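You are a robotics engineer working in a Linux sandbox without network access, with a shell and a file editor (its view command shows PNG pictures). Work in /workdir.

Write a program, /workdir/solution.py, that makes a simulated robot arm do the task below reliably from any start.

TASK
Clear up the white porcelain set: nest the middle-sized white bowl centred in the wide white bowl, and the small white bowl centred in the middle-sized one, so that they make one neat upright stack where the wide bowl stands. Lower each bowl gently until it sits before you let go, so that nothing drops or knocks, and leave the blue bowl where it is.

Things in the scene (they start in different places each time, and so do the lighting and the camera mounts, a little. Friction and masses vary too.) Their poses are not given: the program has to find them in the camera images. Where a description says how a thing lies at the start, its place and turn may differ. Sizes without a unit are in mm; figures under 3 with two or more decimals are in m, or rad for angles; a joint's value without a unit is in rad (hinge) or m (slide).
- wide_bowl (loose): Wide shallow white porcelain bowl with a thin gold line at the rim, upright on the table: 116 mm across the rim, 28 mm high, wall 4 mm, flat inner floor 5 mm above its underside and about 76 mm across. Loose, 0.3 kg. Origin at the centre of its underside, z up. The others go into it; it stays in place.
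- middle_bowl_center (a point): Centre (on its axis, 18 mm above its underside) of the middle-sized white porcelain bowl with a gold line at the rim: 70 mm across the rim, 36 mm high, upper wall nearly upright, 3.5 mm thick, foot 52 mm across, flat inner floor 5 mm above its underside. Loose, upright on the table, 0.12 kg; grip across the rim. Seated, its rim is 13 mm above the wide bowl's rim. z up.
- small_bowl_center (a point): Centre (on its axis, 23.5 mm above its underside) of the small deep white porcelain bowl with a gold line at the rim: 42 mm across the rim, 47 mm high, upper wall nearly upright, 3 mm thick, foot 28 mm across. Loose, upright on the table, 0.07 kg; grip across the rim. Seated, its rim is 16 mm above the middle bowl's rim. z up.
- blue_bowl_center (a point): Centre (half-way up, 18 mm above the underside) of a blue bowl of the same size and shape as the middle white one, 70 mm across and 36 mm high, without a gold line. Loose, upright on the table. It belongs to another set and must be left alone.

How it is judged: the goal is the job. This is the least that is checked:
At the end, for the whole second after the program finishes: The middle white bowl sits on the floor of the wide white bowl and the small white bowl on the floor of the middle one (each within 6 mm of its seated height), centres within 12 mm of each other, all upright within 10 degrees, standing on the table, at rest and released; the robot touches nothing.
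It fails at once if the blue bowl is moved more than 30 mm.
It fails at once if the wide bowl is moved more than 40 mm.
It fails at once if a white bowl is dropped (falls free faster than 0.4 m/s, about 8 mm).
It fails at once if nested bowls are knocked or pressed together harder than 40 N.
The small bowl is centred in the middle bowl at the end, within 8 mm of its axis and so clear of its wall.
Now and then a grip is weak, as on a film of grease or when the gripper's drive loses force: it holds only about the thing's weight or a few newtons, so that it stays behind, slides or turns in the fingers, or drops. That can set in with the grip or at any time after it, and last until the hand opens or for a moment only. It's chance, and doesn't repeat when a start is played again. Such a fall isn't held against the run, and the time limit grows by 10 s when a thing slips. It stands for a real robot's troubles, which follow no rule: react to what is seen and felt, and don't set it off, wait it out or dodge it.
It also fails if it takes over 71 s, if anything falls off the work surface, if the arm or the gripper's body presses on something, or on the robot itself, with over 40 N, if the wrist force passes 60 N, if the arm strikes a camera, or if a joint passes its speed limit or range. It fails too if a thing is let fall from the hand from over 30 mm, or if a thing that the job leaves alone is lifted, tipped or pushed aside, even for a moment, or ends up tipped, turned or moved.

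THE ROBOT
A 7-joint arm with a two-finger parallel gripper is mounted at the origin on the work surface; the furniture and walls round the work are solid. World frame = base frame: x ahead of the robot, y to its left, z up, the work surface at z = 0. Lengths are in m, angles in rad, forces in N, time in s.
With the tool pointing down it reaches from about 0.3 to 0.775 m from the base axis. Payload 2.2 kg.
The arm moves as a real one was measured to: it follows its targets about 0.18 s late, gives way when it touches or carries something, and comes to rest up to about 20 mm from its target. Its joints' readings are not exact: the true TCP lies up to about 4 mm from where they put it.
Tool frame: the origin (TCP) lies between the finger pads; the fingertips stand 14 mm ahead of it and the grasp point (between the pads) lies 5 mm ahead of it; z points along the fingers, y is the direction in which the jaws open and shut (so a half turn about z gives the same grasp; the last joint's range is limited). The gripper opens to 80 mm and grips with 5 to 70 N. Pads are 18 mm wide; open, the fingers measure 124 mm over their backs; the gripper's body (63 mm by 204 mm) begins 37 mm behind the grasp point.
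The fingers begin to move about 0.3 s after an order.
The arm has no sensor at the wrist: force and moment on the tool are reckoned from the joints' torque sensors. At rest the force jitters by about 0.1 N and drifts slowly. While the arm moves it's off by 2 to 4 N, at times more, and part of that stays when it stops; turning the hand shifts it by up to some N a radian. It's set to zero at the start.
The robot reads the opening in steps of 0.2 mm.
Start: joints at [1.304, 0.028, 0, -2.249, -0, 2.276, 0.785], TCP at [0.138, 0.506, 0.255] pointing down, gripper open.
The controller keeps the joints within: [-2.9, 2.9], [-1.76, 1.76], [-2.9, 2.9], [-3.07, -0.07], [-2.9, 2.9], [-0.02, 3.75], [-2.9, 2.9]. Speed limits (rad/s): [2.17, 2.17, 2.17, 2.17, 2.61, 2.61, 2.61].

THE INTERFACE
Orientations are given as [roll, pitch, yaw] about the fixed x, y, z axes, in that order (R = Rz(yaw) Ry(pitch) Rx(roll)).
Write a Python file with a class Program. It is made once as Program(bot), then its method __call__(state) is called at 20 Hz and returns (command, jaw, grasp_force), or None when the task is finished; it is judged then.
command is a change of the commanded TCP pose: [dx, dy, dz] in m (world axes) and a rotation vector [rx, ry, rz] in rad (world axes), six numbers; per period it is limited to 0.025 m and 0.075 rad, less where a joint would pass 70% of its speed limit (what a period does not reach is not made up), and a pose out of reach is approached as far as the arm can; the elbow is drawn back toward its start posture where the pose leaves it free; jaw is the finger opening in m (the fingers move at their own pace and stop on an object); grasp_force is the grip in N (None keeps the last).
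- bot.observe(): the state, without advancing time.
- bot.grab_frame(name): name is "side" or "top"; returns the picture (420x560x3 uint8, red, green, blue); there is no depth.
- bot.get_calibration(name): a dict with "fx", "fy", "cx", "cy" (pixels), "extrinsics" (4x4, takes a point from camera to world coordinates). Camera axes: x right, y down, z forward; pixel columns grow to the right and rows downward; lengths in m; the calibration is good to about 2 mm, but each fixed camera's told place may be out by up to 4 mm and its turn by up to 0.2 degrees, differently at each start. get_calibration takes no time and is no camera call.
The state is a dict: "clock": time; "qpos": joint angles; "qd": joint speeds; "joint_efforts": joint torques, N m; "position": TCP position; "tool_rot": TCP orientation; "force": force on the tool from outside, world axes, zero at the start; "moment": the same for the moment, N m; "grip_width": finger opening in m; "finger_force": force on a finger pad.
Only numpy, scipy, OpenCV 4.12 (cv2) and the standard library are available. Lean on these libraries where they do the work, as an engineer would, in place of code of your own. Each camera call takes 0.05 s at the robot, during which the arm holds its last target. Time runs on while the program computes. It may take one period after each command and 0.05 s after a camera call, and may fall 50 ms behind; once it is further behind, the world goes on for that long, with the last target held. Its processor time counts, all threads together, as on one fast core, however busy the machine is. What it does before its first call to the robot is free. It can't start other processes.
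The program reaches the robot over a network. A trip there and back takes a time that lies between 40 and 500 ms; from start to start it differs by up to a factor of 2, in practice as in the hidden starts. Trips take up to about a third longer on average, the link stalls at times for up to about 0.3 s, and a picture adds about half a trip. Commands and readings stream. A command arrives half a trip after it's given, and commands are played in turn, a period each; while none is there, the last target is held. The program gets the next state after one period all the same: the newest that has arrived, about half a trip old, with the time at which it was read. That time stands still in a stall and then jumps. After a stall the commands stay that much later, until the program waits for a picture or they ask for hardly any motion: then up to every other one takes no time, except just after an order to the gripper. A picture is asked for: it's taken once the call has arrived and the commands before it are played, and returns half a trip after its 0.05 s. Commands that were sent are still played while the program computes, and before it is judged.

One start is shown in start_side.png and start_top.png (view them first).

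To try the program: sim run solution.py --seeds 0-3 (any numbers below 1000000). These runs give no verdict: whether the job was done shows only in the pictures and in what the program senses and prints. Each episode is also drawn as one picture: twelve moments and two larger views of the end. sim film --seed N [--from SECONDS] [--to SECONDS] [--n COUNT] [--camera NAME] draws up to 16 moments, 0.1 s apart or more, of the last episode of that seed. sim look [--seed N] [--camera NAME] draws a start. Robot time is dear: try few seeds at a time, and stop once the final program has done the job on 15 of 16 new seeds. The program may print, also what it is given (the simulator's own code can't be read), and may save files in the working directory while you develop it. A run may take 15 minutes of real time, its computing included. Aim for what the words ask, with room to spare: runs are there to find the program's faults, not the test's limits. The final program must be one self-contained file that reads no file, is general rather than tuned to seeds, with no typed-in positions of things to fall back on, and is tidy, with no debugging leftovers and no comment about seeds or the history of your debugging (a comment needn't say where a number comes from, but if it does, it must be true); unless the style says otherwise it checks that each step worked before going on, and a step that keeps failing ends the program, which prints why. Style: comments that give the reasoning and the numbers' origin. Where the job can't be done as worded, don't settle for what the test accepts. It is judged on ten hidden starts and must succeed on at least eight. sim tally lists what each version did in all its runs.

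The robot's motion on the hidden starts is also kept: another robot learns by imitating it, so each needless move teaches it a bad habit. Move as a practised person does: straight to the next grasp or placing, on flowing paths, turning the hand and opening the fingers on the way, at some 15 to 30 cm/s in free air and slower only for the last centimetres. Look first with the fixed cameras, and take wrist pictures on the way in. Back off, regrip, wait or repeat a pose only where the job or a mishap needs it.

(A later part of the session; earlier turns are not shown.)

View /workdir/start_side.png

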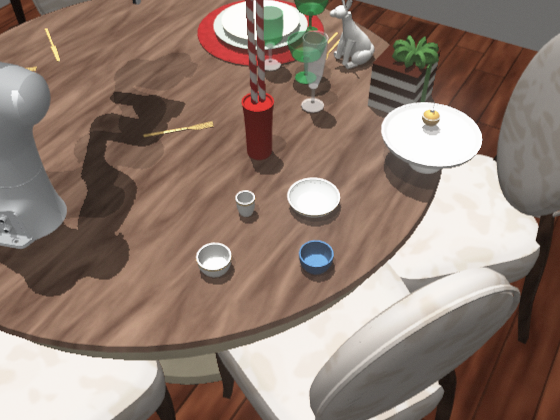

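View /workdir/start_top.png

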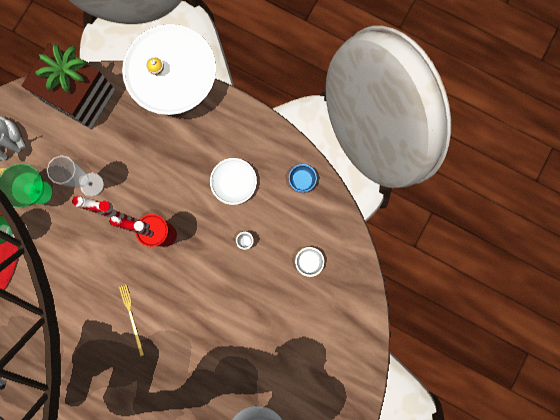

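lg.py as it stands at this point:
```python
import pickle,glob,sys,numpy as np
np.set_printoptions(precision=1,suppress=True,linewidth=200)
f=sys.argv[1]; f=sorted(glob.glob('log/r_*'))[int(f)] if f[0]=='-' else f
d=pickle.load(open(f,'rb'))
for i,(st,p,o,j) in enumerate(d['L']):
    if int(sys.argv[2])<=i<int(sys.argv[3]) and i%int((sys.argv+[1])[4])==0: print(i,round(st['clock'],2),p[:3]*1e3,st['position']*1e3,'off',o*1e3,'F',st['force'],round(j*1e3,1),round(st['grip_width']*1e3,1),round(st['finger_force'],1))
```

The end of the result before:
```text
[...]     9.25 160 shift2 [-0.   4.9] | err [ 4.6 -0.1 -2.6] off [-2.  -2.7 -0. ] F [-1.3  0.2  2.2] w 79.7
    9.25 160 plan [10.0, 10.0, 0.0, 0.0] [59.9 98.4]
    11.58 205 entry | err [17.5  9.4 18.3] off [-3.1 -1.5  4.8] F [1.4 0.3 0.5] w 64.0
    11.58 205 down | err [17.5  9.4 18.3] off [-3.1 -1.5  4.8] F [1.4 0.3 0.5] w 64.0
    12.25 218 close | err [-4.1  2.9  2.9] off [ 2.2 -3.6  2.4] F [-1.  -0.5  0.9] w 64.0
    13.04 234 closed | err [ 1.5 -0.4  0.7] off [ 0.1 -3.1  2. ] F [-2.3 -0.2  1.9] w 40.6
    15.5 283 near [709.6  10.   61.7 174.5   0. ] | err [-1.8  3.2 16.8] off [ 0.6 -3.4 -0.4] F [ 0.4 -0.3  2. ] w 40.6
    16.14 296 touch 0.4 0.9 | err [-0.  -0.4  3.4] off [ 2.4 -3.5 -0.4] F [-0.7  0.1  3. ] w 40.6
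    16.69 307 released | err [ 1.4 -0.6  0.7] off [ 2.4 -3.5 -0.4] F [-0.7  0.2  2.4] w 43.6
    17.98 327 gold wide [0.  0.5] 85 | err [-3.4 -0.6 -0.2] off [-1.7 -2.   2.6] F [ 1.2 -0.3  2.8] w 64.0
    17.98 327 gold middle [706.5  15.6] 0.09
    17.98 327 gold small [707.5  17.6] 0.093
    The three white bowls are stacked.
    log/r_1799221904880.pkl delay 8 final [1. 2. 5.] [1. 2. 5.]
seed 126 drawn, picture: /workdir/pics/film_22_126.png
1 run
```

```bash
cd /workdir; python3 lg.py -1 104 180; python3 lg.py -2 72 114; sim film --seed 126 --from 3.4 --to 7.5 --n 12 --camera top
```

```text
104 6.01 [557.6  91.2  42.7] [556.5  90.8  41.5] off [ 5.2 -0.6  3.9] F [ 0.3 -1.  -0.2] 55.0 68.8 25.0
105 6.03 [557.6  91.2  45.2] [556.5  90.8  41.5] off [ 5.4 -0.6  4. ] F [ 0.3 -0.6  1.6] 55.0 68.8 25.0
106 6.03 [557.6  91.2  49.4] [556.5  90.8  41.5] off [ 5.4 -0.6  4. ] F [ 0.3 -0.6  1.6] 55.0 68.8 25.0
107 6.03 [557.8  91.1  54.6] [556.5  90.8  41.5] off [ 5.4 -0.6  4. ] F [ 0.3 -0.6  1.6] 55.0 68.8 25.0
108 6.03 [559.4  90.2  59.4] [556.5  90.8  41.5] off [ 5.4 -0.6  4. ] F [ 0.3 -0.6  1.6] 55.0 68.8 25.0
109 6.03 [562.6  88.4  64.1] [556.5  90.8  41.5] off [ 5.4 -0.6  4. ] F [ 0.3 -0.6  1.6] 55.0 68.8 25.0
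110 6.31 [567.8  85.5  68.8] [556.9  90.9  41.5] off [ 5.5 -0.5  4.2] F [-0.  -1.   0.1] 55.0 68.8 25.0
111 6.36 [575.   81.5  73.1] [557.   90.9  41.5] off [ 5.6 -0.5  4.4] F [-0.1 -1.  -0. ] 55.0 68.8 25.0
112 6.4 [583.9  76.4  76.9] [557.   90.9  41.5] off [ 5.6 -0.5  4.9] F [ 0.1 -1.  -0.1] 55.0 68.8 25.0
113 6.45 [594.4  70.5  80.2] [557.   90.9  41.5] off [ 5.7 -0.5  5.4] F [ 0.  -1.  -0.5] 55.0 68.8 25.0
114 6.51 [605.2  64.4  82.7] [557.   91.1  41.6] off [ 5.8 -0.5  6.1] F [ 0.2 -1.  -1.2] 55.0 68.8 25.0
115 6.57 [616.2  58.2  84.6] [557.3  91.2  42.4] off [ 5.9 -0.6  6.8] F [ 0.  -1.1 -1.3] 55.0 68.8 25.0
116 6.61 [627.2  52.   86. ] [557.9  91.3  43.7] off [ 6.  -0.7  7.7] F [-0.5 -0.6 -1.2] 55.0 68.8 25.0
117 6.66 [638.3  45.8  87. ] [559.1  91.2  46.2] off [ 6.1 -0.7  8.6] F [-0.6 -0.3 -1.5] 55.0 68.8 25.0
118 6.7 [649.4  39.5  87.5] [560.5  90.9  49. ] off [ 6.3 -0.9  9.3] F [-1.  -0.1 -0.9] 55.0 68.8 25.0
119 6.76 [660.5  33.3  87.6] [563.   90.1  53.8] off [ 6.5 -1.  10. ] F [-1.9  0.5 -1.5] 55.0 68.8 25.0
120 6.81 [670.9  27.4  87.4] [566.5  88.9  58.6] off [ 6.8 -1.2 10.6] F [-3.1 -0.1 -1.1] 55.0 68.8 25.0
121 6.86 [679.9  22.4  86.8] [571.5  87.2  63.6] off [ 7.  -1.4 11.1] F [-2.4  0.1 -0.7] 55.0 68.8 25.0
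122 6.91 [687.6  18.   85.9] [578.1  84.4  69. ] off [ 7.3 -1.5 11.4] F [-1.6  0.7 -1.9] 55.0 68.8 25.0
123 6.97 [694.2  14.3  84.7] [587.2  79.8  76. ] off [ 7.5 -1.7 11.2] F [-2.   2.  -0.5] 55.0 68.8 25.0
124 7.01 [699.5  11.3  83.2] [594.6  75.6  81.1] off [ 7.8 -1.9 10.4] F [-1.5  1.3 -1.9] 55.0 68.8 25.0
125 7.06 [703.2   9.2  81.5] [604.4  69.6  86.9] off [ 8.1 -2.1  8.9] F [-2.7  1.6 -2.7] 55.0 68.8 25.0
126 7.11 [705.2   8.1  79.5] [614.7  62.9  91.9] off [ 8.3 -2.2  6.7] F [-2.7  0.8 -2.4] 55.0 68.8 25.0
127 7.16 [705.4   8.   76.7] [625.3  55.9  95.9] off [ 8.5 -2.3  4.6] F [-2.8  0.9 -1.5] 55.0 68.8 25.0
128 7.21 [705.4   8.   72.6] [636.   48.7  98.9] off [ 8.7 -2.4  3.2] F [-1.3 -0.3 -0.8] 55.0 68.8 25.0
129 7.26 [705.4   8.   68.8] [646.8  41.5 100.8] off [ 8.8 -2.5  2.4] F [-0.6 -1.   1.5] 55.0 68.8 25.0
130 7.32 [705.4   8.   65.5] [659.   33.6 101.8] off [ 9.  -2.6  1.8] F [-1.4 -1.  -0.6] 55.0 68.8 25.0
131 7.36 [705.4   8.   62.7] [667.4  28.3 101.7] off [ 9.1 -2.6  1.3] F [-1.8 -1.5  0.2] 55.0 68.8 25.0
132 7.41 [705.4   8.   60.2] [676.6  22.5 100.8] off [ 9.3 -2.7  0.9] F [-0.4 -0.1  0.6] 55.0 68.8 25.0
133 7.46 [705.4   8.   58.1] [685.   17.4  99.1] off [ 9.3 -2.6  0.4] F [-0.5 -0.9  0.3] 55.0 68.8 25.0
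134 7.51 [705.4   8.   56.5] [692.3  13.1  96.5] off [ 9.3 -2.5 -0. ] F [-0.3 -0.2 -0.5] 55.0 68.8 25.0
135 7.57 [705.4   8.   55.5] [699.2   9.4  92.5] off [ 8.6 -2.  -0. ] F [0.3 0.2 0.1] 55.0 68.8 25.0
136 7.61 [705.4   8.   54.5] [703.2   7.6  88.9] off [ 7. -1. -0.] F [0.7 0.5 0.4] 55.0 68.8 25.0
137 7.66 [705.4   8.   53.5] [706.7   6.3  83.7] off [ 5.5 -0.4 -0. ] F [ 0.3 -0.3  1.7] 55.0 68.8 25.0
138 7.71 [705.4   8.   52.5] [708.9   5.8  77.9] off [ 4.4 -0.2 -0. ] F [0.3 0.1 1.6] 55.0 68.8 25.0
139 7.77 [705.4   8.   51.5] [710.2   6.1  70.8] off [ 4.  -0.4 -0. ] F [-0.2  0.3  1.5] 55.0 68.8 25.0
140 7.81 [705.4   8.   50.5] [710.5   6.5  66. ] off [ 3.9 -0.6 -0. ] F [-0.6  0.4  0.9] 55.0 68.8 25.0
141 7.86 [705.4   8.   49.5] [710.7   7.2  60.8] off [ 3.7 -0.8 -0. ] F [-2.  -0.5  0.3] 55.0 68.8 25.0
142 7.91 [705.4   8.   48.5] [710.8   7.7  56.4] off [ 3.4 -1.  -0. ] F [-1.5 -0.3  0. ] 55.0 68.8 25.0
143 7.96 [705.4   8.   47.5] [710.8   8.2  52.8] off [ 3.  -1.1 -0. ] F [-1.6 -0.1  0.6] 55.0 68.8 25.0
144 8.01 [705.4   8.   46.5] [710.9   8.6  50.1] off [ 2.5 -1.2 -0. ] F [-1.5 -0.   0.2] 55.0 68.8 25.0
145 8.06 [705.4   8.   45.5] [710.9   8.9  48.2] off [ 2.  -1.2 -0. ] F [-1.6 -0.8 -0.3] 55.0 68.8 25.0
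146 8.11 [705.4   8.   44.5] [710.8   9.2  46.9] off [ 1.5 -1.4 -0. ] F [-1.8 -1.4  0.1] 55.0 68.8 25.0
147 8.16 [705.4   8.   43.5] [710.9   9.5  46.4] off [ 0.8 -1.7 -0. ] F [-1.5 -1.3  0.2] 55.0 68.8 25.0
148 8.21 [705.4   8.   42.5] [711.2   9.7  46.5] off [-0. -2. -0.] F [-1.3 -1.   0. ] 55.0 68.8 25.0
149 8.26 [705.4   8.   41.5] [711.3   9.9  46.4] off [-0.8 -2.3 -0. ] F [-1.7 -1.1  1.1] 55.0 68.8 25.0
150 8.31 [705.4   8.   40.5] [711.3   9.9  46.4] off [-1.4 -2.5 -0. ] F [-1.8 -1.   1. ] 55.0 68.8 25.0
151 8.36 [705.4   8.   39.5] [711.4   9.9  46.4] off [-2.  -2.7 -0. ] F [-1.9 -0.8  1.4] 55.0 68.8 25.0
152 8.41 [705.4   8.   41.5] [711.4   9.9  46.4] off [-2.  -2.7 -0. ] F [-2.1 -0.7  2.1] 80.0 68.8 25.0
153 8.46 [705.4   8.   43.4] [711.4   9.9  46.3] off [-2.  -2.7 -0. ] F [-2.1 -0.6  2.7] 80.0 68.8 25.0
154 8.52 [705.4   8.   45.4] [711.5   9.8  46.3] off [-2.  -2.7 -0. ] F [-2.3 -0.6  3.3] 80.0 68.8 25.0
155 8.56 [705.4   8.   45.4] [711.5   9.8  46.3] off [-2.  -2.7 -0. ] F [-2.4 -0.6  3.9] 80.0 68.8 25.0
156 8.62 [705.4   8.   45.4] [711.5   9.8  46.3] off [-2.  -2.7 -0. ] F [-2.6 -0.3  4.7] 80.0 68.8 25.0
157 8.66 [705.4   8.   45.4] [711.6   9.7  46.2] off [-2.  -2.7 -0. ] F [-2.7 -0.1  5.5] 80.0 68.8 25.0
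158 8.7 [705.4   8.   45.4] [711.6   9.7  46.2] off [-2.  -2.7 -0. ] F [-2.9 -0.2  6.7] 80.0 68.8 25.0
159 8.76 [705.4   8.   45.4] [711.6   9.7  46.2] off [-2.  -2.7 -0. ] F [-3.2  0.1  7.8] 80.0 68.8 25.0
160 8.8 [705.4   8.   46.2] [711.6   9.6  46.1] off [-3.1 -2.6  0.7] F [-3.4  0.2  8.8] 80.0 68.8 25.0
161 9.39 [705.4   8.   48.8] [709.3   7.4  41.4] off [-3.7 -2.4  1.7] F [-1.2  0.2  2.5] 80.0 79.9 0.2
162 9.44 [705.4   8.   53.2] [709.4   7.5  41.4] off [-4.3 -2.4  2.3] F [-1.4  0.1  2.5] 80.0 79.9 0.0
163 9.49 [705.4   8.   59.1] [709.4   7.5  41.4] off [-4.7 -2.4  2.7] F [-1.6  0.1  2.2] 80.0 79.9 0.1
164 9.54 [705.4   8.   64.3] [709.4   7.5  41.4] off [-4.9 -2.4  2.9] F [-1.6  0.2  2.2] 80.0 79.9 0.0
165 9.6 [705.4   7.9  67.8] [709.4   7.6  41.3] off [-5.2 -2.4  3. ] F [-1.2  0.1  2.4] 64.0 79.9 0.2
166 9.64 [704.1   7.2  70.2] [709.1   7.6  41.5] off [-5.3 -2.3  3.1] F [-0.8  0.3  1.9] 64.0 79.9 0.0
167 9.69 [701.    5.3  72.5] [708.    7.6  42.3] off [-5.1 -2.3  3.2] F [-0.4  0.1  0.3] 64.0 79.9 0.0
168 9.74 [696.1   2.3  74.6] [706.5   7.7  44.4] off [-4.6 -2.3  3.3] F [ 0.3  0.3 -0.6] 64.0 79.9 0.1
169 9.79 [689.7  -1.7  76.6] [704.9   7.7  48.1] off [-3.9 -2.3  3.3] F [ 0.3  0.4 -0.7] 64.0 79.9 0.0
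170 9.84 [681.7  -6.6  78.4] [703.7   7.7  53.1] off [-3.5 -2.2  3.3] F [ 1.1  0.2 -0.7] 64.0 79.9 0.0
171 9.89 [672.3 -12.4  80.1] [702.8   7.5  58.7] off [-3.3 -2.2  3.3] F [ 0.4  0.3 -0.8] 64.0 79.9 0.0
172 9.94 [661.6 -18.9  81.7] [701.7   6.9  64.1] off [-3.2 -2.2  3.1] F [ 0.8  1.2 -0.3] 64.0 79.9 0.0
173 9.99 [650.7 -25.6  82.9] [699.8   5.8  68.7] off [-3.2 -2.2  3. ] F [1.  2.3 0.4] 64.0 79.9 0.0
174 10.05 [639.8 -32.3  84. ] [696.2   3.5  72.8] off [-3.1 -2.1  2.7] F [0.7 1.9 1.3] 64.0 77.9 0.0
175 10.09 [629. -39.  85.] [692.9   1.   74.9] off [-3.1 -2.1  2.4] F [1.7 1.6 0.8] 64.0 74.5 0.0
176 10.14 [618.1 -45.6  85.7] [688.   -3.   76.7] off [-3.1 -2.1  2.3] F [0.8 1.4 0.3] 64.0 69.9 0.0
177 10.19 [607.1 -52.3  86.4] [681.9  -7.8  77.7] off [-3.1 -2.   2.4] F [2.  1.2 0.1] 64.0 66.1 0.0
178 10.24 [596.2 -59.   87. ] [674.7 -13.4  78.3] off [-3.1 -2.   2.8] F [2.1 1.  0.6] 64.0 64.7 0.0
179 10.29 [585.3 -65.7  87.5] [666.3 -19.6  78.6] off [-3.1 -2.   3.3] F [0.9 1.5 0.7] 64.0 64.2 0.0
72 4.12 [501.4 -53.6  70.5] [498.7 -51.1  68.5] off [ 0.3 -0.8  1.8] F [-1.6  0.2 -0.9] 80.0 79.9 0.0
73 4.17 [501.4 -53.7  70.4] [499.  -51.   67.5] off [ 0.6 -1.3  3.2] F [-2.2 -0.3 -0.5] 80.0 79.9 0.0
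74 4.4 [501.4 -54.   70.1] [499.  -52.1  66.4] off [ 1.2 -1.3  3.8] F [-1.9 -0.   0.2] 80.0 79.9 0.0
75 4.44 [501.5 -54.5  69.6] [499.  -52.5  66.5] off [ 1.5 -1.3  4.2] F [-1.8 -0.   0.3] 80.0 79.9 0.0
76 4.49 [501.5 -55.2  68.9] [499.  -52.7  66.6] off [ 1.8 -1.2  4.4] F [-1.9 -0.   0.2] 80.0 79.9 0.0
77 4.54 [501.6 -56.1  67.9] [499.1 -52.9  66.8] off [ 1.9 -1.3  4.6] F [-2.   0.   0.1] 80.0 79.9 0.0
78 4.6 [501.7 -57.3  66.8] [499.3 -52.7  67.1] off [ 2.  -1.5  4.8] F [-2.3  0.   0.1] 80.0 79.9 0.0
79 4.65 [501.8 -58.6  65.5] [499.8 -52.4  67.4] off [ 1.9 -2.   4.9] F [-2.2  0.1 -0. ] 80.0 79.9 0.0
80 4.7 [501.9 -59.9  64.2] [500.6 -52.1  67.6] off [ 1.7 -2.4  5.1] F [-2.2  0.  -0.1] 80.0 79.9 0.0
81 4.75 [502.  -61.   63.1] [501.4 -52.   67.5] off [ 1.5 -2.8  5.2] F [-2.  -0.4  0.7] 80.0 79.9 0.0
82 4.8 [502.1 -61.9  62.1] [501.8 -52.2  66.8] off [ 1.4 -3.1  5.5] F [-2.6 -0.8  0.1] 80.0 79.9 0.0
83 4.84 [502.2 -62.8  61.3] [501.6 -52.6  66. ] off [ 1.5 -3.4  5.9] F [-2.8 -1.4  0.2] 80.0 79.9 0.0
84 4.89 [502.3 -63.5  60.6] [501.  -53.6  65. ] off [ 1.9 -3.6  6.2] F [-3.7 -1.   0.6] 80.0 79.9 0.0
85 4.95 [502.3 -64.1  59.9] [500.  -55.9  64.4] off [ 2.4 -3.4  6.1] F [-2.1 -0.1  0.4] 80.0 79.9 0.0
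86 4.99 [502.3 -64.5  59.5] [499.4 -58.5  64.3] off [ 2.8 -2.8  5.8] F [-1.3 -0.1  2.2] 80.0 79.9 0.0
87 5.05 [502.3 -64.5  56.6] [498.8 -62.7  64.4] off [ 3.2 -1.7  5.3] F [-0.4  0.3  1.4] 80.0 79.9 0.0
88 5.09 [502.3 -64.5  56.6] [498.5 -65.9  64.6] off [ 3.6 -0.5  4.7] F [ 0.4 -0.2  1.2] 80.0 79.9 0.0
89 5.15 [502.3 -64.5  56.6] [498.6 -69.7  64.9] off [3.9 1.  4. ] F [ 0.4 -0.1  2. ] 80.0 79.9 0.0
90 5.19 [502.3 -64.5  56.6] [498.8 -71.7  64.9] off [4.1 2.4 3.8] F [ 0.  -0.6  2.1] 80.0 79.9 0.0
91 5.25 [502.3 -64.5  53.1] [499.5 -73.6  64.6] off [4.2 3.7 3.6] F [-0.2 -0.7  2. ] 80.0 79.9 0.0
92 5.28 [502.3 -64.5  50.1] [500.1 -74.2  64.1] off [4.1 4.6 3.4] F [-0.6 -0.6  2.6] 80.0 79.9 0.0
93 5.35 [502.3 -64.5  47.5] [501.4 -74.   62.1] off [3.9 5.2 3.3] F [-1.2 -1.5  3.4] 80.0 79.9 0.0
94 5.39 [502.3 -64.5  45.2] [502.  -72.6  60.7] off [3.7 5.3 3.3] F [-0.6 -2.5  2.9] 80.0 79.9 0.0
95 5.45 [502.3 -64.5  43.3] [502.5 -69.2  58.8] off [3.6 4.7 3.4] F [-0.7 -1.9  3.4] 80.0 79.9 0.0
96 5.49 [502.3 -64.5  42.5] [502.7 -66.2  57.4] off [3.5 3.6 3.3] F [-1.6 -2.2  3.4] 80.0 79.9 0.0
97 5.54 [502.3 -64.5  42.5] [502.9 -62.6  55.6] off [3.5 2.3 3.3] F [-1.3 -2.2  2.3] 80.0 79.9 0.0
98 5.6 [502.3 -64.5  42.5] [503.1 -59.3  53. ] off [3.3 1.  3.2] F [-1.1 -1.8  2.1] 80.0 79.9 0.0
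99 5.65 [502.3 -64.5  42.5] [503.3 -57.4  50.6] off [ 3.2 -0.2  3.2] F [-1.5 -1.1  2.3] 80.0 79.9 0.0
100 5.7 [502.3 -64.5  42.5] [503.3 -56.5  48.2] off [ 3.1 -1.1  3.2] F [-1.2 -1.3  1.9] 80.0 79.9 0.0
101 5.74 [502.3 -64.5  42.5] [503.2 -56.4  46.3] off [ 3.  -1.8  3.3] F [-1.2 -1.2  2.2] 55.0 79.9 0.0
102 5.8 [502.3 -64.5  42.5] [503.1 -57.   44.2] off [ 3.  -2.2  3.5] F [-1.2 -1.1  1.6] 55.0 79.9 0.0
103 5.84 [502.3 -64.5  42.5] [502.9 -57.9  43.2] off [ 3.1 -2.4  3.7] F [-0.9 -0.9  1.3] 55.0 79.9 0.0
104 5.9 [502.3 -64.5  42.5] [502.6 -59.6  42.5] off [ 3.1 -2.4  3.9] F [-0.6 -1.   2. ] 55.0 79.9 0.0
105 5.95 [502.3 -64.5  42.5] [502.4 -61.1  42.4] off [ 3.2 -2.2  3.8] F [-0.6 -0.8  1.2] 55.0 79.9 0.0
106 6.0 [502.3 -64.5  42.5] [502.3 -62.5  42.5] off [ 3.2 -2.   3.6] F [-0.5 -0.6  1. ] 55.0 79.9 0.0
107 6.05 [502.3 -64.5  42.5] [502.2 -63.6  42.6] off [ 3.2 -1.8  3.5] F [-1.  -0.6  1.4] 55.0 79.9 0.0
108 6.1 [502.3 -64.5  42.5] [502.2 -64.3  42.7] off [ 3.2 -1.6  3.5] F [-1.1 -0.5  1. ] 55.0 79.9 0.0
109 6.15 [502.3 -64.5  42.5] [502.2 -64.6  42.8] off [ 3.2 -1.6  3.4] F [-1.2 -0.1  0.8] 55.0 79.7 0.0
110 6.2 [502.3 -64.5  42.5] [502.3 -64.6  42.9] off [ 3.2 -1.8  3.3] F [-1.4 -0.5  0.6] 55.0 76.7 0.0
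111 6.24 [502.3 -64.5  42.5] [502.5 -64.3  43. ] off [ 3.  -2.   3.2] F [-1.2 -0.6  0.5] 55.0 73.1 0.0
112 6.3 [502.3 -64.5  43.3] [502.8 -63.8  43.2] off [ 2.8 -2.4  3.1] F [-1.8 -1.3 -1.2] 55.0 69.2 25.0
113 6.34 [502.3 -64.5  45.9] [503.  -63.5  43.2] off [ 2.7 -2.7  2.9] F [-1.6 -1.6 -1. ] 55.0 69.2 25.0
picture: /workdir/pics/part_0_126.png
```

View /workdir/pics/part_0_126.png

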